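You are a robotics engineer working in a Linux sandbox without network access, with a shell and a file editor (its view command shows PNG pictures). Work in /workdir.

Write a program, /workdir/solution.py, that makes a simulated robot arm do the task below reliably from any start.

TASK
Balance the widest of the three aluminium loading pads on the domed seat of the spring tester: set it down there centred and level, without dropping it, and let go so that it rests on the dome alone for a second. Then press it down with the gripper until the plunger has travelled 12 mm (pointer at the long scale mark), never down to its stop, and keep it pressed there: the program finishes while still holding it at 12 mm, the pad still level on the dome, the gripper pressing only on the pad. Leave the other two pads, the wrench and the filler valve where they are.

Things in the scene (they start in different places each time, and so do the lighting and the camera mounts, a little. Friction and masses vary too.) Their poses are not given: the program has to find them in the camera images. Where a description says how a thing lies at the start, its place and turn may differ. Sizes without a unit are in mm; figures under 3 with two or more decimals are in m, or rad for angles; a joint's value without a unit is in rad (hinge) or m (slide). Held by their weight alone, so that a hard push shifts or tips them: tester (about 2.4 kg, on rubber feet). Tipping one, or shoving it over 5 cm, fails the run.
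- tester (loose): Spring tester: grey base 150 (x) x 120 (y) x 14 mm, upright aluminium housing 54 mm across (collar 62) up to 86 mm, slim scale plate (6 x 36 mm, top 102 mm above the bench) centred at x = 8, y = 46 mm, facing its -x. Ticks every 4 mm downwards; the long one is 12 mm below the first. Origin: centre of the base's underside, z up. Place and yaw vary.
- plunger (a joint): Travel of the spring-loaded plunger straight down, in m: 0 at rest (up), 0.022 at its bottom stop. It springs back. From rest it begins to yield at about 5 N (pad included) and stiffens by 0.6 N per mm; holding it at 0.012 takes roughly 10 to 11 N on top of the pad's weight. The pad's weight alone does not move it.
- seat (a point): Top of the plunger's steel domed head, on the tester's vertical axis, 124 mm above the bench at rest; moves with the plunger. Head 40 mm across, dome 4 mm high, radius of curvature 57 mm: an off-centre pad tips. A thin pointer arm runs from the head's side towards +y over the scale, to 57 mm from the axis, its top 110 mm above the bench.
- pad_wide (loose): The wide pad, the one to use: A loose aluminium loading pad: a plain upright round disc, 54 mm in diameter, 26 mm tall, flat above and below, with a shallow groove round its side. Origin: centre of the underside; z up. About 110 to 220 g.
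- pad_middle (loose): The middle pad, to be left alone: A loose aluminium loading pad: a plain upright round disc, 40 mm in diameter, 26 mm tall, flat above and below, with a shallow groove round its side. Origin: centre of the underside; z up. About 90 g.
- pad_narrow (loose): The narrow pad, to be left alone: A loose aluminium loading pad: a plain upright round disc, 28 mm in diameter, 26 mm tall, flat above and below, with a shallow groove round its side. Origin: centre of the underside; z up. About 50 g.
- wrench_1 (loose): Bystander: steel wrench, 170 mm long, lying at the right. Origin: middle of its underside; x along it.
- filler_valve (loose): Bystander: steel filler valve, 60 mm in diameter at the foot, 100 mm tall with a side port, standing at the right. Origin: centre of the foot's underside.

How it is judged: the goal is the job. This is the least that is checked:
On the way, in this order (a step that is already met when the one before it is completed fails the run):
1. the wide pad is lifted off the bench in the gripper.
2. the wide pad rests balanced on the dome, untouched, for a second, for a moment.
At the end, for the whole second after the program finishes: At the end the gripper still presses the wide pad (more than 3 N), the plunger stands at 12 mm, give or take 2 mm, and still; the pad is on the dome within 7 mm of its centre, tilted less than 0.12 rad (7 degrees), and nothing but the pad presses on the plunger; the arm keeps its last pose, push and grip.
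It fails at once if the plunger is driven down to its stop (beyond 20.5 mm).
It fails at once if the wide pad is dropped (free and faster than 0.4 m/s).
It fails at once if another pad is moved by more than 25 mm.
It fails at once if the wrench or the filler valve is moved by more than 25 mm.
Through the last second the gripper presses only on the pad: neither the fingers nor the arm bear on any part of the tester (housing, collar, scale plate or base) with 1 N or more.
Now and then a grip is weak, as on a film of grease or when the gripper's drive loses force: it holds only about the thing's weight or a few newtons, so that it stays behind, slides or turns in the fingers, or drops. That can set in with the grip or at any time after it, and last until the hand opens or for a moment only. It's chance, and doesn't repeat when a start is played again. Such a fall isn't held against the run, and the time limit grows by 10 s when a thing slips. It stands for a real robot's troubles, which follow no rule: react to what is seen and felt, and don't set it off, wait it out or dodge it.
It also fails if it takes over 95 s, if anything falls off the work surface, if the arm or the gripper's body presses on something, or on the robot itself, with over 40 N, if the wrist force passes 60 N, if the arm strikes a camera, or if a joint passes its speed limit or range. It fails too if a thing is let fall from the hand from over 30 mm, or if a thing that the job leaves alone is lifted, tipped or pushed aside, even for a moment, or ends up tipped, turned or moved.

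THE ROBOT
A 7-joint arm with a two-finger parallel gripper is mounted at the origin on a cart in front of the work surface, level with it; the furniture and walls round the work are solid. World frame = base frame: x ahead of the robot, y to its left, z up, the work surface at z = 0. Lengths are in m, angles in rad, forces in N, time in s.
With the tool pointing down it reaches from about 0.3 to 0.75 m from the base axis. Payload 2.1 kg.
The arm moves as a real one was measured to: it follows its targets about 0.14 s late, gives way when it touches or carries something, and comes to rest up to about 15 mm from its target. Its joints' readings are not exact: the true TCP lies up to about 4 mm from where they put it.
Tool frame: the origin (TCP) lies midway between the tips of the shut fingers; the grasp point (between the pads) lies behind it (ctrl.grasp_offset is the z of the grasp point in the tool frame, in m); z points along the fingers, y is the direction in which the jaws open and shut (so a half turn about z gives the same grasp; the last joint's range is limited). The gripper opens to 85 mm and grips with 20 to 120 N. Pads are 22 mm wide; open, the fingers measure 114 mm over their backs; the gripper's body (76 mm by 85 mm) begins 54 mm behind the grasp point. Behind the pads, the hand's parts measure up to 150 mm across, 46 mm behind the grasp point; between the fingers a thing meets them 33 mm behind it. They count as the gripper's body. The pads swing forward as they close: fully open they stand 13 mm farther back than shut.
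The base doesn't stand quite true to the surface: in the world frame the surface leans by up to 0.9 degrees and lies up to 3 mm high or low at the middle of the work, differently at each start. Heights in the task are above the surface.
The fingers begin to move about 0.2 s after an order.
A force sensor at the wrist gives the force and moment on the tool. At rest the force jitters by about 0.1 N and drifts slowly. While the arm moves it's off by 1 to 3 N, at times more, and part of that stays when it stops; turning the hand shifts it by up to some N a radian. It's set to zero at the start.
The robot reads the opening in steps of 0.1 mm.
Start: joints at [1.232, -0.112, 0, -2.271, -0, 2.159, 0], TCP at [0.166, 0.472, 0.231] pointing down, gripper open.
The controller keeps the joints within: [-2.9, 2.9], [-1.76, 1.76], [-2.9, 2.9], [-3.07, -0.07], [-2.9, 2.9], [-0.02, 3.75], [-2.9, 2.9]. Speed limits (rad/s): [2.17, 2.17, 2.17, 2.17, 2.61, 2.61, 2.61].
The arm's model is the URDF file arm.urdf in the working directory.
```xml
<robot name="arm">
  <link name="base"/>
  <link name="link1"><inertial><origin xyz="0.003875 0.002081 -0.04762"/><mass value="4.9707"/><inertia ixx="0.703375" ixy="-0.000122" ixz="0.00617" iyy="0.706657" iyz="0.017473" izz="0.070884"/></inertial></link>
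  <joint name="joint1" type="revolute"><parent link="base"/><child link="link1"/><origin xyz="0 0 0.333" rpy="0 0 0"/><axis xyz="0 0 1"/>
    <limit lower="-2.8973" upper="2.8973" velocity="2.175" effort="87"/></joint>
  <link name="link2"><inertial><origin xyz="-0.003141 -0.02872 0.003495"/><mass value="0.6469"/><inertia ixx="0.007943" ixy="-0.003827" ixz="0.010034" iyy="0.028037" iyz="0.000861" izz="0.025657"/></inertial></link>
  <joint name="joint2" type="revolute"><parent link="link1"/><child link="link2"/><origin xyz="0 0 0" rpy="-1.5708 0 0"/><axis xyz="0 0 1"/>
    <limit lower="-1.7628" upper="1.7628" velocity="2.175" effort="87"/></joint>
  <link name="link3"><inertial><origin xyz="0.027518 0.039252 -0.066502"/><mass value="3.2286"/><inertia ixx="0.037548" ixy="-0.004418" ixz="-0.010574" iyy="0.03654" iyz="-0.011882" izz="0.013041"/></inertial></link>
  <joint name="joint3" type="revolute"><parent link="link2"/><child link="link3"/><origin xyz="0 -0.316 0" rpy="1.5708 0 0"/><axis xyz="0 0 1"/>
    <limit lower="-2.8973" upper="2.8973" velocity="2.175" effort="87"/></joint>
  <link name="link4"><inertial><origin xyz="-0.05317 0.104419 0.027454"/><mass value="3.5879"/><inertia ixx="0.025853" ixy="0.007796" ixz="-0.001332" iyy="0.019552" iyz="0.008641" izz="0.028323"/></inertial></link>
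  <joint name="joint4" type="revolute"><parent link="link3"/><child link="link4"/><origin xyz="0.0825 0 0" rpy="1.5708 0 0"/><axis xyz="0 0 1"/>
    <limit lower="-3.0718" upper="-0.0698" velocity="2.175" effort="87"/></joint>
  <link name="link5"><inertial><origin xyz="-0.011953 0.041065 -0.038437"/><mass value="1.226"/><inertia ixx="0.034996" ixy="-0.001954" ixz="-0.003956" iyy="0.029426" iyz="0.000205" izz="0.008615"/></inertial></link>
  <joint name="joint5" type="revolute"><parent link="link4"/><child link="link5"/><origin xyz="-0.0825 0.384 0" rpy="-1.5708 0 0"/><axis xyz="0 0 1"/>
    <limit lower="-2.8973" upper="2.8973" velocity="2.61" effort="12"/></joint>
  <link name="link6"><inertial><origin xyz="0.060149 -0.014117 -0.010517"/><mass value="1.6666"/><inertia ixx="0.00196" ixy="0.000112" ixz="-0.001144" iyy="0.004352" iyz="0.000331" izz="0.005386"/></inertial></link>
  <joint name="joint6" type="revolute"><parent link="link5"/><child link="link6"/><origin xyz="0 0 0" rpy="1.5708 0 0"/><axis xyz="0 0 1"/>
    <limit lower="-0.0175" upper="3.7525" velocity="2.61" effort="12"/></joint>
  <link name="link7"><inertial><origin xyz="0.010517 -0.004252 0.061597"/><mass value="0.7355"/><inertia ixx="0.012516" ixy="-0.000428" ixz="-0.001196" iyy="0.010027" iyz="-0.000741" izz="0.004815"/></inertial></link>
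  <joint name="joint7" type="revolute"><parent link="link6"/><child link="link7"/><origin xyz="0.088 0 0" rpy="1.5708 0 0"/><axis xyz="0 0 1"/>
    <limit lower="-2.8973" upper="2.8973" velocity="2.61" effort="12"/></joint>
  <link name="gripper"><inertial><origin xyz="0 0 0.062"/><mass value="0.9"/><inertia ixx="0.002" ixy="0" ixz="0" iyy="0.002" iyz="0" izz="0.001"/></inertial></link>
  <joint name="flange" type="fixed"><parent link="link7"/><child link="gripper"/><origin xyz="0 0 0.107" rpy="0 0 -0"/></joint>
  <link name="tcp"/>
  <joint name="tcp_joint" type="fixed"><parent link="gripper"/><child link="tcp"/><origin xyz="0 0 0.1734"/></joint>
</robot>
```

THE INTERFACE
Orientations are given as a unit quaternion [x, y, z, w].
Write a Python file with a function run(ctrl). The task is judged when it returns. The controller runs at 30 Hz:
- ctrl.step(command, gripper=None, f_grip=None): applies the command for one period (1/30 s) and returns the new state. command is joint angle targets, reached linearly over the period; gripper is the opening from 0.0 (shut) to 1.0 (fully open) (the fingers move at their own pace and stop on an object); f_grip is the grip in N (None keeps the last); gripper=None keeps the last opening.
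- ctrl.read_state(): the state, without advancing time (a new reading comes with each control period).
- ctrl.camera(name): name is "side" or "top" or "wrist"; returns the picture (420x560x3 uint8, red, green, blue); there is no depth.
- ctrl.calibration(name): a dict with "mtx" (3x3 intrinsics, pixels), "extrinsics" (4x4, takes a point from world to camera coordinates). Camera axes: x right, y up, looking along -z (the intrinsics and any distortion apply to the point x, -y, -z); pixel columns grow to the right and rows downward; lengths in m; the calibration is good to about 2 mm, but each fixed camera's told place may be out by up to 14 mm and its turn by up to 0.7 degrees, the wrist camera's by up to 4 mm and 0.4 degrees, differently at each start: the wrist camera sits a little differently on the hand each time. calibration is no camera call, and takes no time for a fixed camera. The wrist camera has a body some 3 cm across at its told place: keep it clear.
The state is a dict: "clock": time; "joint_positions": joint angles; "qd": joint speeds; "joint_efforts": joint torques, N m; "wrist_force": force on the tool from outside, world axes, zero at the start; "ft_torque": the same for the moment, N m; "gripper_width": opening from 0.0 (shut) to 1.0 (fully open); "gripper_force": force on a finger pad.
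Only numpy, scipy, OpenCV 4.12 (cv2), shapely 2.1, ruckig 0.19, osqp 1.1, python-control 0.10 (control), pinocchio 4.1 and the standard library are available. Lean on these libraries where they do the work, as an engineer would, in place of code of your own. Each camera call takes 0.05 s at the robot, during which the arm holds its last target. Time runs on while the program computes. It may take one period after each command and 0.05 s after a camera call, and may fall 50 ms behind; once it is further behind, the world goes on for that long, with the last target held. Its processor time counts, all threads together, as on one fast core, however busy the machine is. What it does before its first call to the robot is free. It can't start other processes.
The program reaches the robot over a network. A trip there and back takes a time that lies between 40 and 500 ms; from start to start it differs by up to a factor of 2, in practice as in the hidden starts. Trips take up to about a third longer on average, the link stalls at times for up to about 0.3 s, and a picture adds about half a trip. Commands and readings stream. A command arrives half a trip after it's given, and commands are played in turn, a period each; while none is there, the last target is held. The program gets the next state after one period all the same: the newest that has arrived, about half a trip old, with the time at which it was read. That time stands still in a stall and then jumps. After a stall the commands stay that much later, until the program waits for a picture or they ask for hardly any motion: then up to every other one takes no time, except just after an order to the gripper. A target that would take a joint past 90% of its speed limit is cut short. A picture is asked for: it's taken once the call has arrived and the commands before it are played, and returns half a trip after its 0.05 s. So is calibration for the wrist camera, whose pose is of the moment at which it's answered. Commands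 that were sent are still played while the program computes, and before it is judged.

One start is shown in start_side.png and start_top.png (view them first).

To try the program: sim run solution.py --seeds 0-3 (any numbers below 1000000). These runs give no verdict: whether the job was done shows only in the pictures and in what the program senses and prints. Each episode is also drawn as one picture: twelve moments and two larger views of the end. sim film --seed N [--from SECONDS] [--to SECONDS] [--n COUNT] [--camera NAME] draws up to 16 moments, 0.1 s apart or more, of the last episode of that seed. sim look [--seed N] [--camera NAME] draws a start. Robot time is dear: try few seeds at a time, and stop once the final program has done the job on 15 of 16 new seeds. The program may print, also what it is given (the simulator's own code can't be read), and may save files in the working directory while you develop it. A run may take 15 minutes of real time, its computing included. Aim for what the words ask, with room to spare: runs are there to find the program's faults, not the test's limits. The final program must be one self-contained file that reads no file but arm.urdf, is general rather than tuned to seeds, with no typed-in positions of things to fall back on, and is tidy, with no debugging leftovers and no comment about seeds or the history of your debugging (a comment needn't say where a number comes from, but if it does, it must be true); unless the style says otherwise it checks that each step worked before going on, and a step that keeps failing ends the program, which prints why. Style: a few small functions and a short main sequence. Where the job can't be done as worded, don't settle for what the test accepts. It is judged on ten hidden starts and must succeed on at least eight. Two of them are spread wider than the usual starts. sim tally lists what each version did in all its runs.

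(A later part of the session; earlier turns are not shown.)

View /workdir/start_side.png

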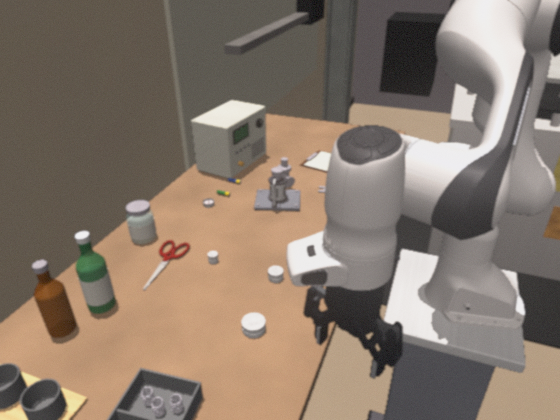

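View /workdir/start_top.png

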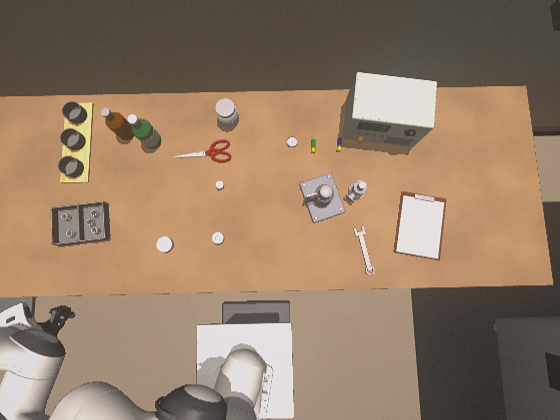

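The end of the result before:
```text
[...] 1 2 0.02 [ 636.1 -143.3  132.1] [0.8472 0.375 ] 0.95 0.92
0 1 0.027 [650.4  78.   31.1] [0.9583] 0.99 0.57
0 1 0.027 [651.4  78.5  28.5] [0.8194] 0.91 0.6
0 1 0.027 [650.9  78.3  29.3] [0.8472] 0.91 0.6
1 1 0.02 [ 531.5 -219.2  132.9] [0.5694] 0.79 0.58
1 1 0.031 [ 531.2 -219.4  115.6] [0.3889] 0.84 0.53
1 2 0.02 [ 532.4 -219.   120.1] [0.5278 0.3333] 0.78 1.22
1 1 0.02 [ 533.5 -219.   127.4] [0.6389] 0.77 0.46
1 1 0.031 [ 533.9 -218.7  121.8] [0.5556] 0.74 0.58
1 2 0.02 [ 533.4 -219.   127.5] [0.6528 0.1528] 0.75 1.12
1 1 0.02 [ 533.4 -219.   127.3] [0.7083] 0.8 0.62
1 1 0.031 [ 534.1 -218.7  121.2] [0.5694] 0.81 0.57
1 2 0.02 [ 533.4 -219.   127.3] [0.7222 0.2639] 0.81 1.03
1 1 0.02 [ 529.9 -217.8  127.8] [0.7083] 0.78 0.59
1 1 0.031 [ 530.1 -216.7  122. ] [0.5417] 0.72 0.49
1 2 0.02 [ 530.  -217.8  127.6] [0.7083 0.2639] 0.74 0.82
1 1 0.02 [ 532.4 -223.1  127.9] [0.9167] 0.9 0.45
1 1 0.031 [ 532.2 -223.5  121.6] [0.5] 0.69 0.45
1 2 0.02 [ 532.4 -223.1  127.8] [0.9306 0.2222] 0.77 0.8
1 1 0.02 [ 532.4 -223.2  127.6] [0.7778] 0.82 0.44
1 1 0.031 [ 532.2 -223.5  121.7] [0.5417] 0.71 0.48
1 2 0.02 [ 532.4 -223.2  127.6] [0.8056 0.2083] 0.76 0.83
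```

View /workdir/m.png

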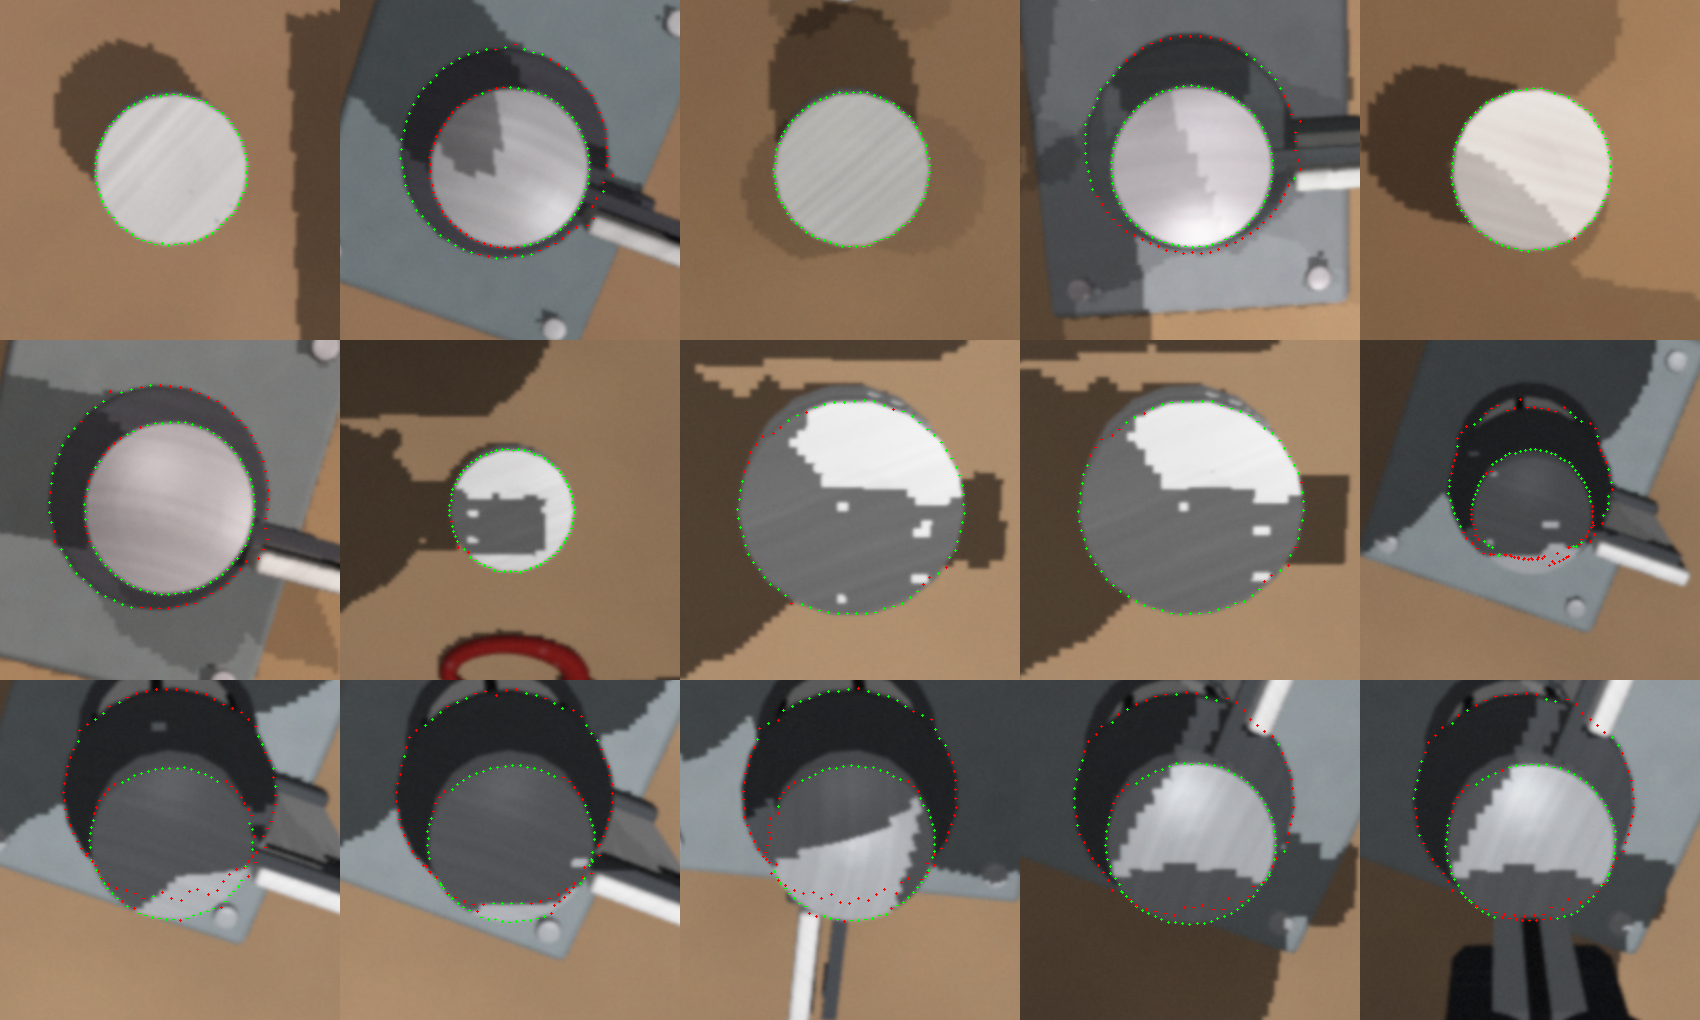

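```bash
cd /workdir; cat > solution.py <<'E'
"""Balance the wide pad on the spring tester's dome, then press the plunger down 12 mm.

The top camera finds things roughly and the wrist camera measures them by their round rims.
The dome and the pad in the hand are seen by the same camera, so its mounting error cancels.
The plunger's travel is counted from the height at which the fingertips feel the pad.
"""
from collections import deque, namedtuple

import cv2
import numpy as np
import pinocchio as pin
from scipy.optimize import least_squares

RATE = 30
UP = np.array([0.0, 0.0, 1.0])

PAD_RADIUS, PAD_HEIGHT, PAD_WEIGHT = 0.027, 0.026, 1.6
HEAD_RADIUS, DOME_HEIGHT, SEAT_HEIGHT = 0.020, 0.004, 0.124
BASE_HALF_SIZE, BASE_HEIGHT, SCALE_REACH = (0.075, 0.060), 0.014, 0.066
YIELD_FORCE, SPRING_RATE, TRAVEL = 5.0, 600.0, 0.012

FULL_OPENING, GRASP_OPENING, PRESS_OPENING, GRIP_FORCE = 0.085, 0.080, 0.014, 60.0
GRASP_DEPTH = 0.020       # TCP below the pad's top when gripping it
CRUISE_HEIGHT = 0.185     # TCP height that clears the tester, with a pad on it or in the hand
OFF_CENTRE_LIMIT = 0.004  # of the balanced pad's top face, which its lean carries further out
ATTEMPTS = 4

# The arm's measured behaviour: springs at the joints and at the flange, and joint friction.
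JOINT_STIFFNESS = np.diag([40.0, 30, 50, 25, 35, 25, 10])
FLANGE_STIFFNESS = np.diag([400.0, 400, 400, 15, 15, 15])
FRICTION = 0.92 * np.array([1.12, 1.43, 0.57, 0.92, 0.87, 0.34, 0.39])
TORQUE_BIAS = np.array([-0.5, -1.4, -0.05, 0.6, 0.03, 0.05, 0.02])

MODEL = pin.buildModelFromUrdf("arm.urdf")
DATA = MODEL.createData()

Picture = namedtuple("Picture", "image mtx extrinsics")
Disc = namedtuple("Disc", "top axis")


class Failure(Exception):
    """A step did not work and the job cannot go on."""


# ---------------------------------------------------------------- motion

def tool_frame(q):
    pin.framesForwardKinematics(MODEL, DATA, q)
    return DATA.oMf[MODEL.getFrameId("tcp")].homogeneous.copy()


def jacobian(q, frame):
    return pin.computeFrameJacobian(MODEL, DATA, q, MODEL.getFrameId(frame), pin.LOCAL_WORLD_ALIGNED)


def solve_joints(pose, q):
    """Joints near q for pose (x, y, z, yaw), with the tool pointing down and the elbow upright."""
    rotation = pin.rpy.rpyToMatrix(np.pi, 0.0, pose[3])
    for _ in range(50):
        now = tool_frame(q)
        error = np.r_[pose[:3] - now[:3, 3], pin.log3(rotation @ now[:3, :3].T), -q[2]]
        if np.abs(error).max() < 1e-6:
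            return q
        rows = np.vstack([jacobian(q, "tcp"), np.eye(7)[2]])
        q = q + np.clip(np.linalg.solve(rows, error), -0.3, 0.3)
    raise Failure(f"{np.round(pose[:3], 3)} is out of reach")


def bearing(point):
    return np.arctan2(point[1], point[0])


def side_on(point):
    """The yaw that puts the wrist camera beside the hand, where looking costs no extra reach."""
    return bearing(point) + np.pi / 2


class Arm:
    """Follows tool-down poses, feeding friction and load forward and trimming what error is left."""

    def __init__(self, ctrl):
        self.ctrl = ctrl
        self.state = ctrl.read_state()
        self.q = np.array(self.state["joint_positions"])
        frame = tool_frame(self.q)
        self.pose = np.r_[frame[:3, 3], bearing(frame[:3, 0])]
        self.home = self.pose.copy()
        wrist = ctrl.calibration("wrist")
        self.mtx, self.tool_to_camera = wrist["mtx"], wrist["extrinsics"] @ frame
        self.sense, self.friction, self.trim = np.zeros((3, 7))
        self.load = 0.0  # upward force expected on the tool
        self.opening = FULL_OPENING
        self.recent = deque([self.state], maxlen=6)

    def frame(self):
        return tool_frame(self.state["joint_positions"])

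    def width(self):
        return self.state["gripper_width"] * FULL_OPENING

    def force(self, samples=6):
        return np.mean([s["wrist_force"][2] for s in list(self.recent)[-samples:]])

    def still(self):
        return max(np.abs(s["qd"]).max() for s in self.recent) < 0.015

    def step(self, pose, error=0.0):
        """One control period towards pose; error is the joint error to be trimmed away."""
        q = solve_joints(pose, self.q)
        heading = (q - self.q) * RATE + error
        self.sense = np.where(np.abs(heading) > 5e-4, np.sign(heading), self.sense)
        self.friction += 0.35 * (FRICTION * self.sense - self.friction)
        flange = jacobian(q, "gripper")
        stiffness = JOINT_STIFFNESS + flange.T @ FLANGE_STIFFNESS @ flange
        self.trim += 0.8 / RATE * stiffness @ np.clip(error * np.ones(7), -0.008, 0.008)
        torque = TORQUE_BIAS + self.friction + self.trim - jacobian(q, "tcp")[2] * self.load
        self.pose, self.q = np.array(pose), q
        self.state = self.ctrl.step(q + np.linalg.solve(stiffness, torque),
                                    gripper=self.opening / FULL_OPENING, f_grip=GRIP_FORCE)
        self.recent.append(self.state)
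        if np.linalg.norm(self.state["wrist_force"]) > 30:
            raise Failure("the hand ran into something")

    def wait(self, seconds):
        for _ in range(round(seconds * RATE)):
            self.step(self.pose)

    def move(self, point, yaw=None, speed=0.25):
        """Sweep smoothly round the base to point; the readings lag, so no move is very brief."""
        goal = np.r_[point, self.pose[3] if yaw is None else yaw]
        turn = np.abs(solve_joints(goal, self.q) - self.q).max()
        seconds = max(0.8, np.linalg.norm(goal[:3] - self.pose[:3]) / speed, turn / 0.8)
        start, end = (np.r_[np.hypot(p[0], p[1]), bearing(p), p[2:]] for p in (self.pose, goal))
        for u in np.linspace(0, 1, round(seconds * RATE) + 1)[1:]:
            reach, angle, z, twist = start + (end - start) * u**3 * (10 - 15 * u + 6 * u * u)
            self.step([reach * np.cos(angle), reach * np.sin(angle), z, twist])

    def rise(self, z=CRUISE_HEIGHT):
        self.move([*self.pose[:2], z], speed=0.12)

    def stop(self):
        """Wait for the readings to show the arm at rest."""
        for _ in range(2 * RATE):
            self.step(self.pose)
            if self.still():
                break

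    def settle(self, tolerance):
        """Trim until the tool rests within tolerance of its pose; tells whether it got there."""
        self.stop()
        for _ in range(4 * RATE):
            if np.linalg.norm(self.frame()[:3, 3] - self.pose[:3]) < tolerance and self.still():
                return True
            self.step(self.pose, self.q - self.state["joint_positions"])
        return False

    def touch_down(self, depth, force, speed=0.005):
        """Sink straight down until something pushes back; returns the TCP's height there, or None."""
        free = self.force()
        for _ in range(round(depth / speed * RATE)):
            height = self.frame()[2, 3]
            if self.force(2) - free > force:
                return height
            on_line = solve_joints(np.r_[self.pose[:2], height, self.pose[3]], self.q)
            self.step(self.pose - np.r_[UP, 0] * speed / RATE, on_line - self.state["joint_positions"])
        return None

    def photograph(self):
        self.wait(0.4)
        image = self.ctrl.camera("wrist")
        self.step(self.pose)
        return Picture(image, self.mtx, self.tool_to_camera @ np.linalg.inv(self.frame()))


# ---------------------------------------------------------------- vision

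def project(picture, points):
    seen = points @ picture.extrinsics[:3, :3].T + picture.extrinsics[:3, 3]
    pixels = (seen * [1, -1, -1]) @ picture.mtx.T
    return pixels[..., :2] / pixels[..., 2:]


def sample(image, pixels):
    return cv2.remap(image, pixels.astype(np.float32), None, cv2.INTER_LINEAR,
                     borderMode=cv2.BORDER_REPLICATE)


class BenchMap:
    """The top camera's picture laid flat on the bench; bare metal is grey against the warm wood."""

    CELL = 0.002
    GRID = np.stack(np.mgrid[0.2:0.9:CELL, -0.65:0.65:CELL], axis=-1)
    PATCH = np.mgrid[-60:61, -60:61] * CELL

    def __init__(self, ctrl):
        calibration = ctrl.calibration("top")
        picture = Picture(ctrl.camera("top"), calibration["mtx"], calibration["extrinsics"])
        plane = np.insert(self.GRID, 2, (BASE_HEIGHT + PAD_HEIGHT) / 2, axis=-1)
        rgb = sample(picture.image.astype(np.float32), project(picture, plane)) + 1
        warmth = (rgb[..., 0] - rgb[..., 2]) / rgb.sum(-1)
        warmth /= np.median(warmth)
        self.grey = np.clip(1.5 - 2 * np.abs(warmth), 0, 1)
        self.bright = self.grey * np.clip(2 * (rgb[..., 2] / np.median(rgb[..., 2]) - 1), 0, 1)
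        self.occupied = self.GRID[np.abs(warmth - 1) > 0.5]

    def best_match(self, layer, outlines, name):
        """Where within reach the layer best fills an outline (signed distances) and stops at it."""
        kernels = [(d < 0) / (d < 0).sum() - (rim := (d > 0) & (d < 0.016)) / rim.sum() for d in outlines]
        score = np.max([cv2.filter2D(layer, -1, k) for k in kernels], axis=0)
        score *= np.abs(np.linalg.norm(self.GRID, axis=-1) - 0.54) < 0.25
        if score.max() < 0.6:
            raise Failure(f"the top camera does not show the {name}")
        return self.GRID.reshape(-1, 2)[score.argmax()]

    def seat(self):
        x, y = self.PATCH
        outlines = [np.maximum(np.abs(x * np.cos(a) + y * np.sin(a)) - BASE_HALF_SIZE[0],
                               np.abs(y * np.cos(a) - x * np.sin(a)) - BASE_HALF_SIZE[1])
                    for a in np.arange(0, np.pi, np.pi / 18)]
        return np.r_[self.best_match(self.grey, outlines, "tester"), SEAT_HEIGHT]

    def pad(self):
        return np.r_[self.best_match(self.bright, [np.hypot(*self.PATCH) - PAD_RADIUS], "wide pad"), PAD_HEIGHT]

    def grasp_yaw(self, pad, seat):
        """The yaw that keeps the fingers clear of the pad's neighbours and the hand clear of the tester."""
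        near = self.occupied - pad[:2]
        near = near[np.abs(np.linalg.norm(near, axis=1) - 0.08) < 0.04]

        def merit(yaw):
            axes = pin.rpy.rpyToMatrix(0.0, 0.0, yaw)[:2, :2]
            to_fingers = np.abs(np.abs(near @ axes) - [0, 0.048]) - [0.014, 0.008]
            to_hand = np.abs((seat - pad)[:2] @ axes + [0.02, 0]) - [0.063, 0.075]
            room = min(np.linalg.norm(to_fingers.clip(0), axis=1).min(initial=0.025),
                       np.linalg.norm(to_hand.clip(0)) - SCALE_REACH + 0.015)
            return room - 0.003 * abs(yaw - side_on(pad))

        return max(bearing(pad) + np.arange(-2.2, 2.21, 0.1), key=merit)


def fit_disc(picture, radius, height, guess, span, may_lean=False):
    """Find an upright disc whose top centre is within span (sideways, up) of guess, or None.

    Its top rim is used, and that part of its bottom rim which faces the camera.
    """
    angles = np.linspace(0, 2 * np.pi, 72, endpoint=False)
    outward = np.c_[np.cos(angles), np.sin(angles), 0 * angles]
    eye = np.linalg.inv(picture.extrinsics)[:3, 3]
    facing = outward[(outward @ (eye - guess) > radius + 0.012) & (height > 0)]
    rim = np.vstack([radius * outward, radius * facing - height * UP])
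    normals = project(picture, guess + rim + 1e-3 * np.vstack([outward, facing])) - project(picture, guess + rim)
    normals /= np.linalg.norm(normals, axis=1, keepdims=True)
    image = cv2.GaussianBlur(picture.image.astype(np.float32), (0, 0), 0.8)
    shadowless = np.log(image + 10)

    def edge(layer, pixels, across):
        return np.linalg.norm(sample(layer, pixels + across) - sample(layer, pixels - across), axis=-1)

    def outline(x):
        return project(picture, x[:3] + rim @ pin.exp3(np.r_[x[3:], 0]).T)

    # Search along the lines of sight, so that every depth is tried at the same pixels.
    offsets = np.mgrid[-span[0]:span[0]:0.001, -span[0]:span[0]:0.001, 0:1].reshape(3, -1).T
    best = (0.0, guess)
    for lift in np.arange(-span[1], span[1] + 1e-6, 0.003):
        centres = eye + (guess + offsets - eye) * (1 - lift / (eye - guess)[2])
        pixels = project(picture, centres)[:, None] + (
            project(picture, centres.mean(0) + rim) - project(picture, centres.mean(0)))[::2]
        score = np.tanh(edge(shadowless, pixels, normals[::2]) / 0.2).mean(1)
        best = max(best, (score.max(), centres[score.argmax()]), key=lambda b: b[0])

    x = np.r_[best[1], 0, 0]
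    for reach in (5, 3, 2):
        shifts = np.arange(-reach, reach + 0.01, 0.2)
        probes = outline(x)[:, None] + shifts[:, None] * normals[:, None]
        strength = edge(image, probes, normals[:, None])
        peak = strength.argmax(1)
        found = (strength.max(1) > 6) & (np.abs(shifts[peak]) < reach - 0.1)
        points = probes[np.arange(len(rim)), peak]

        def misfit(x):
            return ((outline(x) - points) * normals).sum(1)[found]

        x = least_squares(lambda x: np.r_[misfit(x), x[3:] * (1 if may_lean else 1e3)], x,
                          loss=lambda z: np.array([np.log1p(z), 1 / (1 + z), -1 / (1 + z)**2]),
                          f_scale=0.5, x_scale=[1, 1, 1, 30, 30]).x
    if (np.abs(misfit(x)) < 1).sum() < 0.6 * len(rim):
        return None
    return Disc(x[:3], pin.exp3(np.r_[x[3:], 0])[:, 2])


# ---------------------------------------------------------------- the job

def view_from_above(arm, seat):
    """A picture with the wrist camera straight over the seat."""
    yaw = side_on(seat)
    camera = pin.rpy.rpyToMatrix(np.pi, 0.0, yaw) @ np.linalg.inv(arm.tool_to_camera)[:3, 3]
    arm.move([*(seat - camera)[:2], CRUISE_HEIGHT], yaw, speed=0.3)
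    return arm.photograph()


def measure_seat(arm, seat):
    for _ in range(ATTEMPTS):
        head = fit_disc(view_from_above(arm, seat), HEAD_RADIUS, 0, seat - DOME_HEIGHT * UP, (0.035, 0.015))
        if head:
            miss, seat = np.linalg.norm((head.top - seat)[:2]), head.top + DOME_HEIGHT * UP
            if miss < 0.012:
                return seat
    raise Failure("the wrist camera does not show the dome")


def measure_pad(arm, pad, yaw):
    """Close in on the pad on the bench; returns its top centre, or None if it is not there."""
    for z, span in ((CRUISE_HEIGHT, (0.04, 0.015)), (0.075, (0.008, 0.009))):
        arm.move([*pad[:2], z], yaw)
        disc = fit_disc(arm.photograph(), PAD_RADIUS, PAD_HEIGHT, pad, span)
        if not disc:
            return None
        pad = disc.top
        if z == CRUISE_HEIGHT:
            arm.move([*pad[:2], z])
    return pad


def holding(arm):
    return abs(arm.width() - 2 * PAD_RADIUS) < 0.004


def pad_in_hand(arm):
    """From the TCP to the middle of the held pad's underside, or None unless it is held level."""
    picture = arm.photograph()
    tcp = arm.frame()[:3, 3]
    disc = holding(arm) and fit_disc(picture, PAD_RADIUS, PAD_HEIGHT, tcp + GRASP_DEPTH * UP, (0.012, 0.015), True)
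    if not disc or np.arccos(disc.axis[2]) > 0.06:
        return None
    return disc.top - PAD_HEIGHT * disc.axis - tcp


def let_go(arm):
    arm.load = 0.0
    for opening in np.linspace(arm.width(), GRASP_OPENING, 20):
        arm.opening = opening
        arm.step(arm.pose)
    arm.wait(0.5)


def pick_up(arm, pad):
    """Grip the pad from just above it and lift it a little; returns pad_in_hand."""
    arm.settle(0.003)
    arm.move(pad - GRASP_DEPTH * UP, speed=0.05)
    arm.settle(0.002)
    arm.opening = 0.0
    for _ in range(3 * RATE):
        arm.step(arm.pose)
        if min(s["gripper_force"] for s in arm.recent) > 1 or arm.width() < PAD_RADIUS:
            break
    arm.load = -PAD_WEIGHT
    arm.rise(arm.pose[2] + 0.015)
    return pad_in_hand(arm)


def put_down(arm, depth):
    """Lower the pad until it is carried from below, then open the hand."""
    height = arm.touch_down(depth, 1.0) if holding(arm) else None
    if height is not None:
        arm.pose[2] = height
        arm.wait(0.3)
    let_go(arm)
    arm.rise()


def set_on_dome(arm, seat, underside):
    """Bring the pad over the dome, check how it sits in the hand, and set it down centred."""
    arm.rise(seat[2] + 0.04)
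    arm.move(seat - underside + 0.04 * UP, side_on(seat))
    arm.move(seat - underside + 0.008 * UP, speed=0.04)
    arm.settle(0.0015)
    underside = pad_in_hand(arm)
    if underside is not None:
        arm.move(seat - underside + 0.006 * UP)
        arm.settle(0.0006)
    put_down(arm, 0.02)


def balance_pad(arm, bench, seat):
    """Get the wide pad to rest centred on the dome; returns the centre of its top there."""
    pad, yaw = None, None
    for attempt in range(ATTEMPTS):
        if pad is None:
            if attempt:
                arm.move(arm.home[:3], arm.home[3])
                bench = BenchMap(arm.ctrl)
            pad = bench.pad()
            yaw = bench.grasp_yaw(pad, seat)
        if pad[2] < SEAT_HEIGHT:
            pad = measure_pad(arm, pad, yaw)
            if pad is None:
                print("the pad is not where it was last seen")
                arm.rise()
                continue
        else:
            arm.move([*pad[:2], CRUISE_HEIGHT])
        underside = pick_up(arm, pad)
        if underside is None:
            print("the pad slipped in the fingers")
            arm.stop()
            put_down(arm, 0.02)
            continue
        set_on_dome(arm, seat, underside)
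        disc = fit_disc(view_from_above(arm, seat), PAD_RADIUS, 0, seat + PAD_HEIGHT * UP, (0.015, 0.009))
        pad = disc and disc.top
        if disc and np.linalg.norm((pad - seat)[:2]) < OFF_CENTRE_LIMIT:
            return pad
        print("the pad is off centre" if disc else "the pad is not on the dome")
    raise Failure("could not balance the pad on the dome")


def press(arm, seat, pad):
    """Push on the pad's top with the fingertips, over the dome's axis, until the travel is reached."""
    arm.opening = PRESS_OPENING
    arm.move([*seat[:2], CRUISE_HEIGHT])
    arm.move([*seat[:2], pad[2] + 0.009], speed=0.04)
    arm.settle(0.001)
    free = arm.force()
    contact = arm.touch_down(0.025, 1.8)
    if contact is None:
        raise Failure("the fingertips did not find the pad")
    for travel in np.linspace(0, TRAVEL, 2 * RATE):
        arm.load = YIELD_FORCE - PAD_WEIGHT + SPRING_RATE * travel
        arm.step(np.r_[arm.pose[:2], contact - travel, arm.pose[3]])
    arm.wait(0.5)
    arm.settle(0.0005)
    arm.wait(1.0)
    travel, push = contact - arm.frame()[2, 3], arm.force() - free
    report = f"{travel * 1e3:.1f} mm of travel with {push:.1f} N"
    if abs(travel - TRAVEL) > 0.0015 or abs(push - arm.load) > 3:
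        raise Failure(f"the press ended at {report}")
    print(f"holding {report}")


def run(ctrl):
    arm = Arm(ctrl)
    try:
        bench = BenchMap(ctrl)
        arm.opening = GRASP_OPENING
        seat = measure_seat(arm, bench.seat())
        pad = balance_pad(arm, bench, seat)
        press(arm, seat, pad)
    except Failure as failure:
        print(f"stopped: {failure}")
E
cat > wrap.py <<'E'

import pickle, time as _t
np.set_printoptions(precision=4,suppress=True,linewidth=150)
LOG=dict(steps=[],fits=[],ev=[],extra=[]);_A=[]
def _clock(): return round(_A[0].state['clock'],1) if _A else 0
_step=Arm.step
def _s(self,pose,error=0.0):
    if not _A:_A.append(self)
    _step(self,pose,error);LOG['steps'].append((self.pose.copy(),self.q.copy(),self.trim.copy(),self.opening,self.state))
Arm.step=_s
_fit=fit_disc
def fit_disc(*a):
    r=_fit(*a);LOG['fits'].append((tuple(a[0]),a[1:],r and tuple(r),_A[0].state))
    print(' ',_clock(),'fit',r and (np.round(r.top*1e3,1),np.round(r.axis[:2],3)));return r
def _w(f):
    def g(*a,**k):
        t=_clock();r=f(*a,**k);A=_A[0];LOG['ev'].append((f.__name__,len(LOG['steps'])))
        print(' ',t,'-',_clock(),f.__name__,None if r is None else np.round(np.array(r,float)*1e3,1),'err',np.round((A.frame()[:3,3]-A.pose[:3])*1e3,1),'F',np.round(A.state['wrist_force'],1),'w %.1f g %.0f'%(A.width()*1e3,A.state['gripper_force']));return r
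    return g
Arm.settle=_w(Arm.settle);Arm.touch_down=_w(Arm.touch_down);pad_in_hand=_w(pad_in_hand);let_go=_w(let_go)
_run=run
def run(ctrl):
    try:
        _run(ctrl)
        A=_A[0];LOG['extra'].append((tuple(A.photograph()),A.state))
    finally:
        pickle.dump(LOG,open('d/run_%d.pkl'%(_t.time()*10),'wb'))
E
cat > go.sh <<'E'
cd /workdir; cat solution.py wrap.py > dev.py; sim run dev.py --seeds $1
E
sh go.sh 0
```

```text
seed 0: ran (18.85 s, 0.31 s of it while the program computed)
  peaks (forces smoothed over 0.04 s; joint_speed as a share of its limit): {'wrist_N': 9.66, 'joint_speed': 0.56}
  printed:
      4.9 fit (array([ 530.3, -217.3,  122.9]), array([-0.,  0.]))
      7.6 fit (array([650.2,  79.9,  27.5]), array([-0., -0.]))
      10.6 fit (array([650.4,  80. ,  28.8]), array([-0., -0.]))
      10.6 - 12.8 settle 1000.0 err [ 1.2 -0.4  2.7] F [ 0.5 -0.2  0.1] w 80.0 g 0
      14.1 - 14.9 settle 1000.0 err [-0.1 -0.5  0.7] F [ 0.2 -0.5 -0.3] w 80.0 g 0
    stopped: the hand ran into something
seed 0 drawn, picture: /workdir/pics/film_6_0.png
1 run
```

```bash
cd /workdir; cat > a5.py <<'E'
import pickle,glob,sys,numpy as np
from solution import *
np.set_printoptions(precision=1,suppress=True,linewidth=170)
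G=pickle.load(open(sorted(glob.glob('d/run_*'))[int(sys.argv[1])],'rb'));t0,t1,k=map(float,sys.argv[2:5])
for p,q,tr,o,s in [x for x in G['steps'] if t0<=x[4]['clock']<=t1][::int(k)]:
    print('%.2f'%s['clock'],p[:3]*1e3,(tool_frame(s['joint_positions'])[:3,3]-p[:3])*1e3,(s['joint_positions']-q)*1e3,s['wrist_force'],'%.1f %.1f %.1f'%(o*1e3,s['gripper_width']*85,s['gripper_force']))
E
python3 a5.py -1 10.4 14.8 5; python3 a5.py -1 14.8 20 1
```

View /workdir/pics/film_6_0.png

```text
10.56 [650.2  79.9  75. ] [-0.7  0.4 -8.1] [-2.8 13.2  3.4 -1.5  0.  12.6 -1.3] [ 0.3 -0.1  0.2] 80.0 80.0 0.0
10.72 [650.2  79.9  75. ] [-0.7  0.4 -8.1] [-2.8 13.2  3.4 -1.5  0.  12.6 -1.3] [ 0.3 -0.4 -0. ] 80.0 80.0 0.0
10.88 [650.2  79.9  75. ] [-0.7  0.4 -8.1] [-2.8 13.2  3.4 -1.5  0.  12.6 -1.3] [ 0.4 -0.2  0.3] 80.0 80.0 0.0
11.05 [650.2  79.9  75. ] [-0.7  0.4 -8.1] [-2.8 13.2  3.4 -1.5  0.  12.6 -1.3] [ 0.5 -0.2  0.1] 80.0 80.0 0.0
11.22 [650.2  79.9  75. ] [-0.7  0.4 -8.2] [-2.8 13.2  3.4 -1.5  0.  12.6 -1.3] [ 0.6 -0.3  0.2] 80.0 80.0 0.0
11.38 [650.2  79.9  75. ] [-0.   0.5 -7.2] [-2.8 12.3  3.4 -0.5  0.  12.6 -1.2] [ 0.3 -0.7 -0.5] 80.0 80.0 0.0
11.54 [650.2  79.9  75. ] [ 1.3 -0.  -2. ] [-2.4  5.8  2.   3.2 -0.   4.4 -1.3] [ 0.6 -0.8 -0.7] 80.0 80.0 0.0
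11.71 [650.2  79.9  75. ] [ 1.6 -0.6  1.8] [-1.6 -0.3  0.4  4.1  0.  -2.  -1.3] [ 0.4 -0.4  0.4] 80.0 80.0 0.0
11.89 [650.2  79.9  75. ] [ 1.6 -0.6  2.6] [-0.8 -1.8 -0.4  4.1  0.  -3.4 -1.3] [ 1.  -0.5 -0.3] 80.0 80.0 0.0
12.05 [650.2  79.9  75. ] [ 1.5 -0.7  2.6] [-0.3 -1.8 -0.9  4.1  0.  -3.7 -1.3] [ 0.5 -0.2 -0.3] 80.0 80.0 0.0
12.22 [650.2  79.9  75. ] [ 1.4 -0.7  2.8] [ 0.  -2.2 -1.3  4.1  0.  -4.3 -1.3] [ 0.5 -0.2 -0.2] 80.0 80.0 0.0
12.39 [650.2  79.9  75. ] [ 1.5 -0.6  3. ] [ 0.3 -2.5 -1.4  4.1  0.  -4.4 -1.1] [ 0.6 -0.1 -0.1] 80.0 80.0 0.0
12.55 [650.2  79.9  75. ] [ 1.4 -0.5  2.9] [ 0.5 -2.5 -1.5  4.   0.  -4.4 -1. ] [ 0.6 -0.1  0. ] 80.0 80.0 0.0
12.72 [650.2  79.9  75. ] [ 1.2 -0.5  2.8] [ 0.6 -2.5 -1.5  3.7  0.  -4.4 -0.8] [ 0.5 -0.1 -0.4] 80.0 80.0 0.0
12.88 [650.2  79.9  74.4] [ 0.9 -0.4  3.1] [ 0.7 -3.4 -1.4  3.1  0.  -5.5 -0.6] [ 0.6 -0.1  0. ] 80.0 80.0 0.0
13.06 [650.3  79.9  69.8] [ 0.6 -0.4  7.4] [  0.8 -11.2  -1.5   3.1   0.  -14.   -0.5] [ 0.7 -0.3 -0.1] 80.0 80.0 0.0
13.22 [650.3  80.   59.4] [ 0.2 -0.4 17.5] [  0.9 -29.   -1.4   3.3   0.  -32.6  -0.4] [ 0.5 -0.5  0. ] 80.0 80.0 0.0
13.39 [650.3  80.   45. ] [-0.1 -0.4 31.7] [  0.9 -54.5  -1.4   2.5   0.  -57.9  -0.3] [ 0.8 -0.4  0. ] 80.0 80.0 0.0
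13.55 [650.4  80.   29.8] [-0.3 -0.5 46.2] [  0.9 -81.7  -1.4  -0.    0.  -82.8  -0.3] [0.3 0.  0.2] 80.0 80.0 0.0
13.72 [650.4  80.   17.5] [-0.4 -0.5 54.5] [  0.9 -99.   -1.4  -5.2   0.  -94.1  -0.3] [-0.2 -0.1  0.2] 80.0 80.0 0.0
13.88 [650.4  80.   10.5] [-0.7 -0.5 52.8] [  0.8 -98.7  -1.4 -10.1   0.  -88.5  -0.3] [-0.6 -0.   0.1] 80.0 80.0 0.0
14.06 [650.4  80.    8.8] [-0.7 -0.5 38.4] [  0.9 -73.6  -1.4 -10.8   0.  -63.   -0.4] [0.4 1.  0.7] 80.0 80.0 0.0
14.21 [650.4  80.    8.8] [-1.2 -0.6 23.5] [  0.9 -47.6  -1.4 -10.7   0.  -37.8  -0.4] [ 1.1 -0.2  0.3] 80.0 80.0 0.0
14.38 [650.4  80.    8.8] [-1.8 -0.7  9.9] [  0.8 -22.6  -1.4  -9.    0.  -15.7  -0.4] [ 0.6 -1.1  0.1] 80.0 80.0 0.0
14.54 [650.4  80.    8.8] [-1.5 -0.7  2. ] [ 0.8 -6.6 -1.5 -4.7  0.  -4.6 -0.3] [ 0.5 -0.5 -0.4] 80.0 80.0 0.0
14.72 [650.4  80.    8.8] [-0.8 -0.6  0.2] [ 0.9 -1.4 -1.4 -1.2  0.  -2.6 -0.3] [ 0.4 -0.5 -0.2] 80.0 80.0 0.0
14.82 [650.4  80.    8.8] [-0.3 -0.5  0.6] [ 0.9 -1.4 -1.4 -0.2  0.  -2.6 -0.3] [ 0.3 -0.2  0.1] 80.0 80.0 0.0
14.86 [650.4  80.    8.8] [-0.1 -0.5  0.7] [ 0.8 -1.3 -1.4  0.2  0.  -2.6 -0.2] [ 0.2 -0.5 -0.3] 80.0 80.0 0.0
14.89 [650.4  80.    8.8] [ 0.  -0.5  0.8] [ 0.9 -1.4 -1.4  0.4  0.  -2.6 -0.3] [ 0.4 -0.5  0.1] 0.0 80.0 0.0
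14.93 [650.4  80.    8.8] [ 0.1 -0.5  0.9] [ 0.9 -1.3 -1.4  0.6  0.  -2.6 -0.2] [ 0.7 -0.5 -0.2] 0.0 80.0 0.0
14.96 [650.4  80.    8.8] [ 0.1 -0.5  0.9] [ 0.8 -1.3 -1.4  0.7  0.  -2.6 -0.2] [ 0.4 -0.2  0. ] 0.0 80.0 0.0
14.99 [650.4  80.    8.8] [ 0.2 -0.5  1. ] [ 0.8 -1.4 -1.4  0.8  0.  -2.6 -0.2] [ 0.7 -0.2 -0.1] 0.0 80.0 0.0
15.03 [650.4  80.    8.8] [ 0.2 -0.5  1. ] [ 0.8 -1.4 -1.4  0.8  0.  -2.6 -0.2] [ 0.4 -0.4 -0.1] 0.0 80.0 0.0
15.06 [650.4  80.    8.8] [ 0.2 -0.4  1. ] [ 0.9 -1.4 -1.4  0.8  0.  -2.6 -0.2] [ 0.5  0.  -0.2] 0.0 80.0 0.0
15.08 [650.4  80.    8.8] [ 0.2 -0.5  1. ] [ 0.8 -1.4 -1.5  0.8  0.  -2.6 -0.2] [ 0.4 -0.1 -0.1] 0.0 80.0 0.0
15.11 [650.4  80.    8.8] [ 0.2 -0.4  1. ] [ 0.9 -1.4 -1.4  0.8  0.  -2.6 -0.2] [ 0.6 -0.2 -0.3] 0.0 80.0 0.0
15.15 [650.4  80.    8.8] [ 0.2 -0.4  1. ] [ 0.9 -1.4 -1.4  0.8  0.  -2.6 -0.2] [ 0.2 -0.3 -0.2] 0.0 80.0 0.0
15.19 [650.4  80.    8.8] [ 0.2 -0.5  1. ] [ 0.9 -1.3 -1.5  0.8  0.  -2.6 -0.2] [ 0.6 -0.1 -0.1] 0.0 80.0 0.0
15.21 [650.4  80.    8.8] [ 0.2 -0.5  1. ] [ 0.9 -1.4 -1.4  0.8  0.  -2.6 -0.2] [ 0.4 -0.4 -0.2] 0.0 80.0 0.0
15.26 [650.4  80.    8.8] [ 0.2 -0.5  1. ] [ 0.9 -1.4 -1.4  0.8  0.  -2.6 -0.2] [ 0.4 -0.3 -0.1] 0.0 80.0 0.0
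15.28 [650.4  80.    8.8] [ 0.2 -0.5  1. ] [ 0.9 -1.4 -1.5  0.8  0.  -2.6 -0.2] [ 0.6 -0.2 -0.1] 0.0 80.0 0.0
15.32 [650.4  80.    8.8] [ 0.2 -0.4  1. ] [ 0.9 -1.4 -1.4  0.8  0.  -2.6 -0.2] [ 0.5 -0.3 -0.1] 0.0 80.0 0.0
15.36 [650.4  80.    8.8] [ 0.2 -0.5  1. ] [ 0.9 -1.4 -1.4  0.8  0.  -2.6 -0.2] [ 0.5 -0.4 -0.1] 0.0 80.0 0.0
15.39 [650.4  80.    8.8] [ 0.2 -0.5  1. ] [ 0.9 -1.4 -1.5  0.8  0.  -2.6 -0.2] [ 0.4 -0.3 -0.1] 0.0 80.0 0.0
15.42 [650.4  80.    8.8] [ 0.2 -0.5  1. ] [ 0.9 -1.3 -1.4  0.8  0.  -2.6 -0.2] [ 0.1 -0.4 -0.1] 0.0 80.0 0.0
15.46 [650.4  80.    8.8] [ 0.2 -0.5  1. ] [ 0.9 -1.3 -1.5  0.8  0.  -2.6 -0.2] [ 0.7 -0.2  0.1] 0.0 80.0 0.0
15.49 [650.4  80.    8.8] [ 0.2 -0.5  1. ] [ 0.9 -1.4 -1.5  0.8  0.  -2.6 -0.2] [ 0.5 -0.3 -0.2] 0.0 80.0 0.0
15.53 [650.4  80.    8.8] [ 0.2 -0.4  1. ] [ 0.9 -1.4 -1.4  0.8  0.  -2.6 -0.2] [ 0.4 -0.3 -0.2] 0.0 80.0 0.0
15.56 [650.4  80.    8.8] [ 0.2 -0.5  1. ] [ 0.9 -1.3 -1.5  0.8  0.  -2.6 -0.2] [ 0.4 -0.5  0. ] 0.0 80.0 0.0
15.59 [650.4  80.    8.8] [ 0.2 -0.5  1. ] [ 0.8 -1.4 -1.5  0.8  0.  -2.6 -0.2] [ 0.4 -0.4  0. ] 0.0 79.5 0.0
15.62 [650.4  80.    8.8] [ 0.2 -0.5  1. ] [ 0.9 -1.4 -1.4  0.8  0.  -2.6 -0.2] [ 0.7 -0.1 -0.2] 0.0 75.5 0.0
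15.64 [650.4  80.    8.8] [ 0.2 -0.4  1. ] [ 0.9 -1.4 -1.4  0.8  0.  -2.6 -0.2] [ 0.5 -0.4 -0.1] 0.0 73.3 0.0
15.69 [650.4  80.    8.8] [ 0.2 -0.5  1. ] [ 0.9 -1.4 -1.4  0.8  0.  -2.6 -0.2] [ 0.4 -0.4 -0.2] 0.0 66.4 0.0
15.72 [650.4  80.    8.8] [ 0.2 -0.5  1. ] [ 0.8 -1.4 -1.4  0.8 -0.  -2.6 -0.2] [ 0.6 -0.3 -0.1] 0.0 62.8 0.0
15.75 [650.4  80.    8.8] [ 0.2 -0.5  1. ] [ 0.8 -1.3 -1.4  0.8  0.  -2.6 -0.2] [ 0.6 -0.4 -0.3] 0.0 57.9 0.0
15.82 [650.4  80.    8.8] [ 1.3 -0.2  2.4] [ 0.6 -2.6 -1.1  2.2  0.  -2.6  0. ] [ 0.5 -0.8  0.3] 0.0 51.7 64.0
15.86 [650.4  80.    8.8] [2.1 0.  2.9] [ 0.6 -2.4 -0.9  3.9  0.  -2.6  0.1] [ 1.  -0.2 -1.2] 0.0 51.7 64.1
15.89 [650.4  80.    8.8] [2.  0.  2.7] [ 0.6 -2.  -0.9  3.9  0.  -2.6  0.1] [ 0.2 -0.3 -1.7] 0.0 51.7 64.1
15.92 [650.4  80.    8.8] [1.8 0.  2.3] [ 0.6 -1.5 -0.9  3.9  0.  -2.6  0.1] [ 0.9 -0.  -1.8] 0.0 51.7 64.1
15.94 [650.4  80.    8.8] [ 1.6 -0.   1.8] [ 0.6 -0.8 -0.9  4.   0.  -2.6  0.1] [ 0.5  0.1 -1.8] 0.0 51.7 64.1
15.98 [650.4  80.    8.8] [ 1.7 -0.   1.7] [ 0.6 -0.4 -0.9  4.2  0.  -2.4  0.1] [ 1.5 -0.   0.1] 0.0 51.7 64.2
16.02 [650.4  80.    8.8] [ 1.7 -0.   1.7] [ 0.6 -0.3 -0.9  4.3  0.  -2.4  0.1] [ 0.6 -0.3  0.6] 0.0 51.7 64.3
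16.05 [650.4  80.    8.8] [ 1.7 -0.   1.7] [ 0.6 -0.3 -0.9  4.3  0.  -2.4  0.1] [ 0.3 -0.2  0.4] 0.0 51.7 64.3
16.08 [650.4  80.    8.8] [ 1.7 -0.   1.7] [ 0.6 -0.3 -0.9  4.3  0.  -2.4  0.1] [ 0.5 -0.4  0.4] 0.0 51.7 64.3
16.11 [650.4  80.    8.8] [ 1.7 -0.   1.7] [ 0.6 -0.3 -0.9  4.3  0.  -2.4  0.1] [ 0.4 -0.2  0.4] 0.0 51.7 64.3
16.16 [650.4  80.    8.8] [ 1.7 -0.   1.7] [ 0.6 -0.3 -0.9  4.3  0.  -2.4  0.1] [0.5 0.  0.4] 0.0 51.7 64.3
16.19 [650.4  80.    8.8] [ 1.7 -0.   1.7] [ 0.6 -0.3 -0.9  4.3  0.  -2.4  0.1] [ 0.7 -0.   0.5] 0.0 51.7 64.3
17.05 [650.4  80.    8.8] [ 1.7 -0.   1.7] [ 0.6 -0.3 -0.9  4.3  0.  -2.4  0.1] [ 0.5 -0.2  0.5] 0.0 51.7 64.3
```

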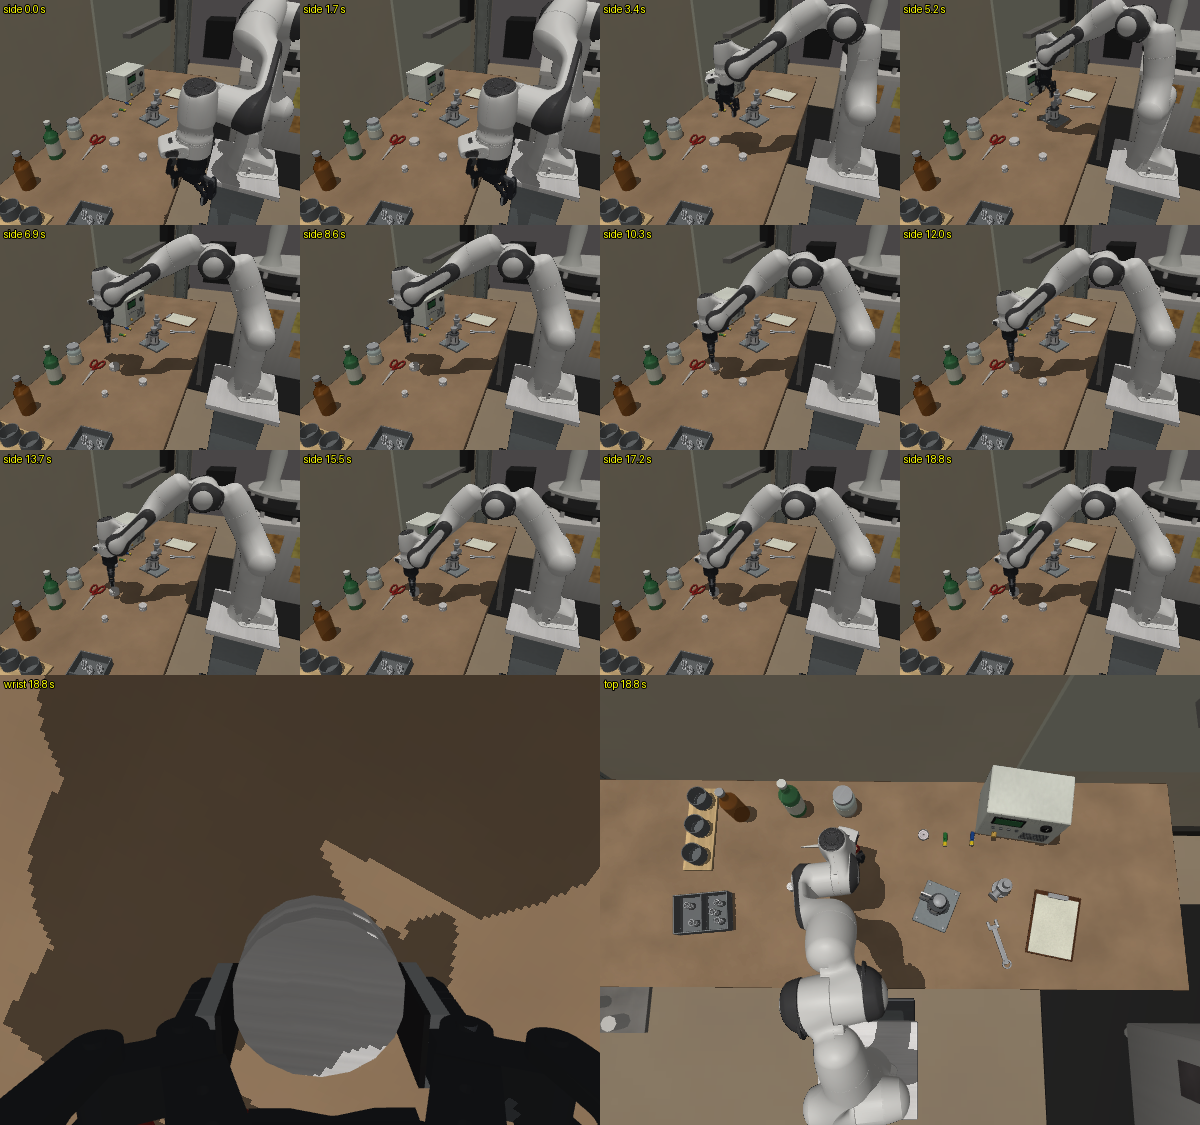

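```bash
cd /workdir; python3 - <<'E'
s=open('solution.py').read()
def R(a,b):
    global s
    assert s.count(a)==1,a
    s=s.replace(a,b)
R('''        self.sense, self.friction, self.trim = np.zeros((3, 7))
''','''        self.sense, self.sense_age, self.friction, self.trim = np.zeros((4, 7))
''')
R('''        self.sense = np.where(np.abs(heading) > 5e-4, np.sign(heading), self.sense)
        self.friction += 0.35 * (FRICTION * self.sense - self.friction)
''','''        sense = np.where(np.abs(heading) > 5e-4, np.sign(heading), self.sense)
        self.sense, self.sense_age = sense, (self.sense_age + 1 / RATE) * (sense == self.sense)
        self.friction += 0.35 * (FRICTION * sense - self.friction)
''')
R('''        self.trim += 0.8 / RATE * stiffness @ np.clip(error * np.ones(7), -0.008, 0.008)
''','''        # A joint that has just been reversed is left alone until the readings can show it.
        self.trim += 0.8 / RATE * stiffness @ np.clip(error * (self.sense_age > 0.8), -0.005, 0.005)
''')
R('''np.linalg.norm(self.state["wrist_force"]) > 30''','''np.median([np.linalg.norm(s["wrist_force"]) for s in self.recent]) > 25''')
R('''max(0.8, np.linalg.norm(goal[:3] - self.pose[:3]) / speed, turn / 0.8)''','''0.7 + max(np.linalg.norm(goal[:3] - self.pose[:3]) / speed, turn / 0.9)''')
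R('''    def stop(self):''','''    def ease_fingers(self, opening):
        for self.opening in np.linspace(self.width(), opening, RATE):
            self.step(self.pose)

    def stop(self):''')
R('''    for opening in np.linspace(arm.width(), GRASP_OPENING, 20):
        arm.opening = opening
        arm.step(arm.pose)
    arm.wait(0.5)
''','''    arm.ease_fingers(GRASP_OPENING)
    arm.wait(0.2)
''')
R('''    arm.opening = 0.0
''','''    arm.ease_fingers(2 * PAD_RADIUS - 0.006)
    arm.opening = 0.0
''')
R('''2 * PAD_RADIUS) < 0.004''','''2 * PAD_RADIUS) < 0.006''')
R('''    for z, span in ((CRUISE_HEIGHT, (0.04, 0.015)), (0.075, (0.008, 0.009))):
        arm.move([*pad[:2], z], yaw)
        disc = fit_disc(arm.photograph(), PAD_RADIUS, PAD_HEIGHT, pad, span)
        if not disc:
            return None
        pad = disc.top
        if z == CRUISE_HEIGHT:
            arm.move([*pad[:2], z])
    return pad
''','''    arm.move([*pad[:2], CRUISE_HEIGHT], yaw)
    disc = fit_disc(arm.photograph(), PAD_RADIUS, PAD_HEIGHT, pad, (0.04, 0.015))
    if disc:
        arm.move(disc.top + 0.04 * UP, speed=0.12)
        disc = fit_disc(arm.photograph(), PAD_RADIUS, PAD_HEIGHT, disc.top, (0.008, 0.009))
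    return disc and disc.top
''')
R('''    arm.settle(0.003)
    arm.move(pad - GRASP_DEPTH * UP, speed=0.05)''','''    arm.move(pad - GRASP_DEPTH * UP, speed=0.05)''')
open('solution.py','w').write(s)
E
sh go.sh 0
```

```text
seed 0: ran (54.19 s, 0.3 s of it while the program computed)
  peaks (forces smoothed over 0.04 s; joint_speed as a share of its limit): {'wrist_N': 10.58, 'joint_speed': 0.42}
  printed:
      5.6 fit (array([ 530.4, -217.3,  122.6]), array([0., 0.]))
      8.8 fit (array([650.3,  79.9,  27.7]), array([-0., -0.]))
      11.8 fit (array([650.4,  80. ,  28.6]), array([-0., -0.]))
      13.7 - 14.4 settle 1000.0 err [0.4 0.7 0.2] F [ 0.6 -0.5 -0. ] w 80.0 g 0
      18.2 fit (array([649.6,  82.1,  43. ]), array([-0.003, -0.005]))
      17.0 - 18.2 pad_in_hand [-1.9  1.3 -6.8] err [1.2 0.9 0.2] F [ 0.3 -0.2 -1.9] w 51.8 g 63
      23.6 - 24.3 settle 1000.0 err [-0.1 -0.5  0.3] F [ 0.1  0.1 -1.9] w 51.8 g 63
      25.6 fit (array([ 529.8, -219.3,  160.9]), array([ 0.002, -0.002]))
      24.3 - 25.6 pad_in_hand [-2.4 -0.1 -6.8] err [-0.1 -0.5  0.3] F [ 0.1 -0.2 -1.8] w 51.8 g 63
      26.3 - 29.4 settle 1000.0 err [ 0.2  0.5 -0.2] F [ 0.1 -0.1 -1.9] w 51.8 g 63
      29.4 - 32.1 touch_down 131.2 err [ 0.2 -0.2  5.2] F [-0.   0.3 -0.7] w 51.8 g 63
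      32.4 - 33.6 let_go None err [-0.1 -0.2 -0.2] F [0.2 0.1 0.3] w 60.5 g 0
      36.9 fit (array([ 529.9, -220.2,  148.5]), array([-0., -0.]))
      39.3 - 41.0 settle 1000.0 err [-0.  -0.4 -0.2] F [-0.1  0.2  0.1] w 14.0 g 0
      41.0 - 43.4 touch_down 152.2 err [0.3 0.8 6.2] F [-0.2  0.9  2. ] w 14.0 g 1
      45.9 - 50.1 settle 0.0 err [ 0.2  0.7 -0.3] F [ 0.5  1.4 10.6] w 14.0 g 5
    holding 12.2 mm of travel with 10.3 N
seed 0 drawn, picture: /workdir/pics/film_7_0.png
1 run
```

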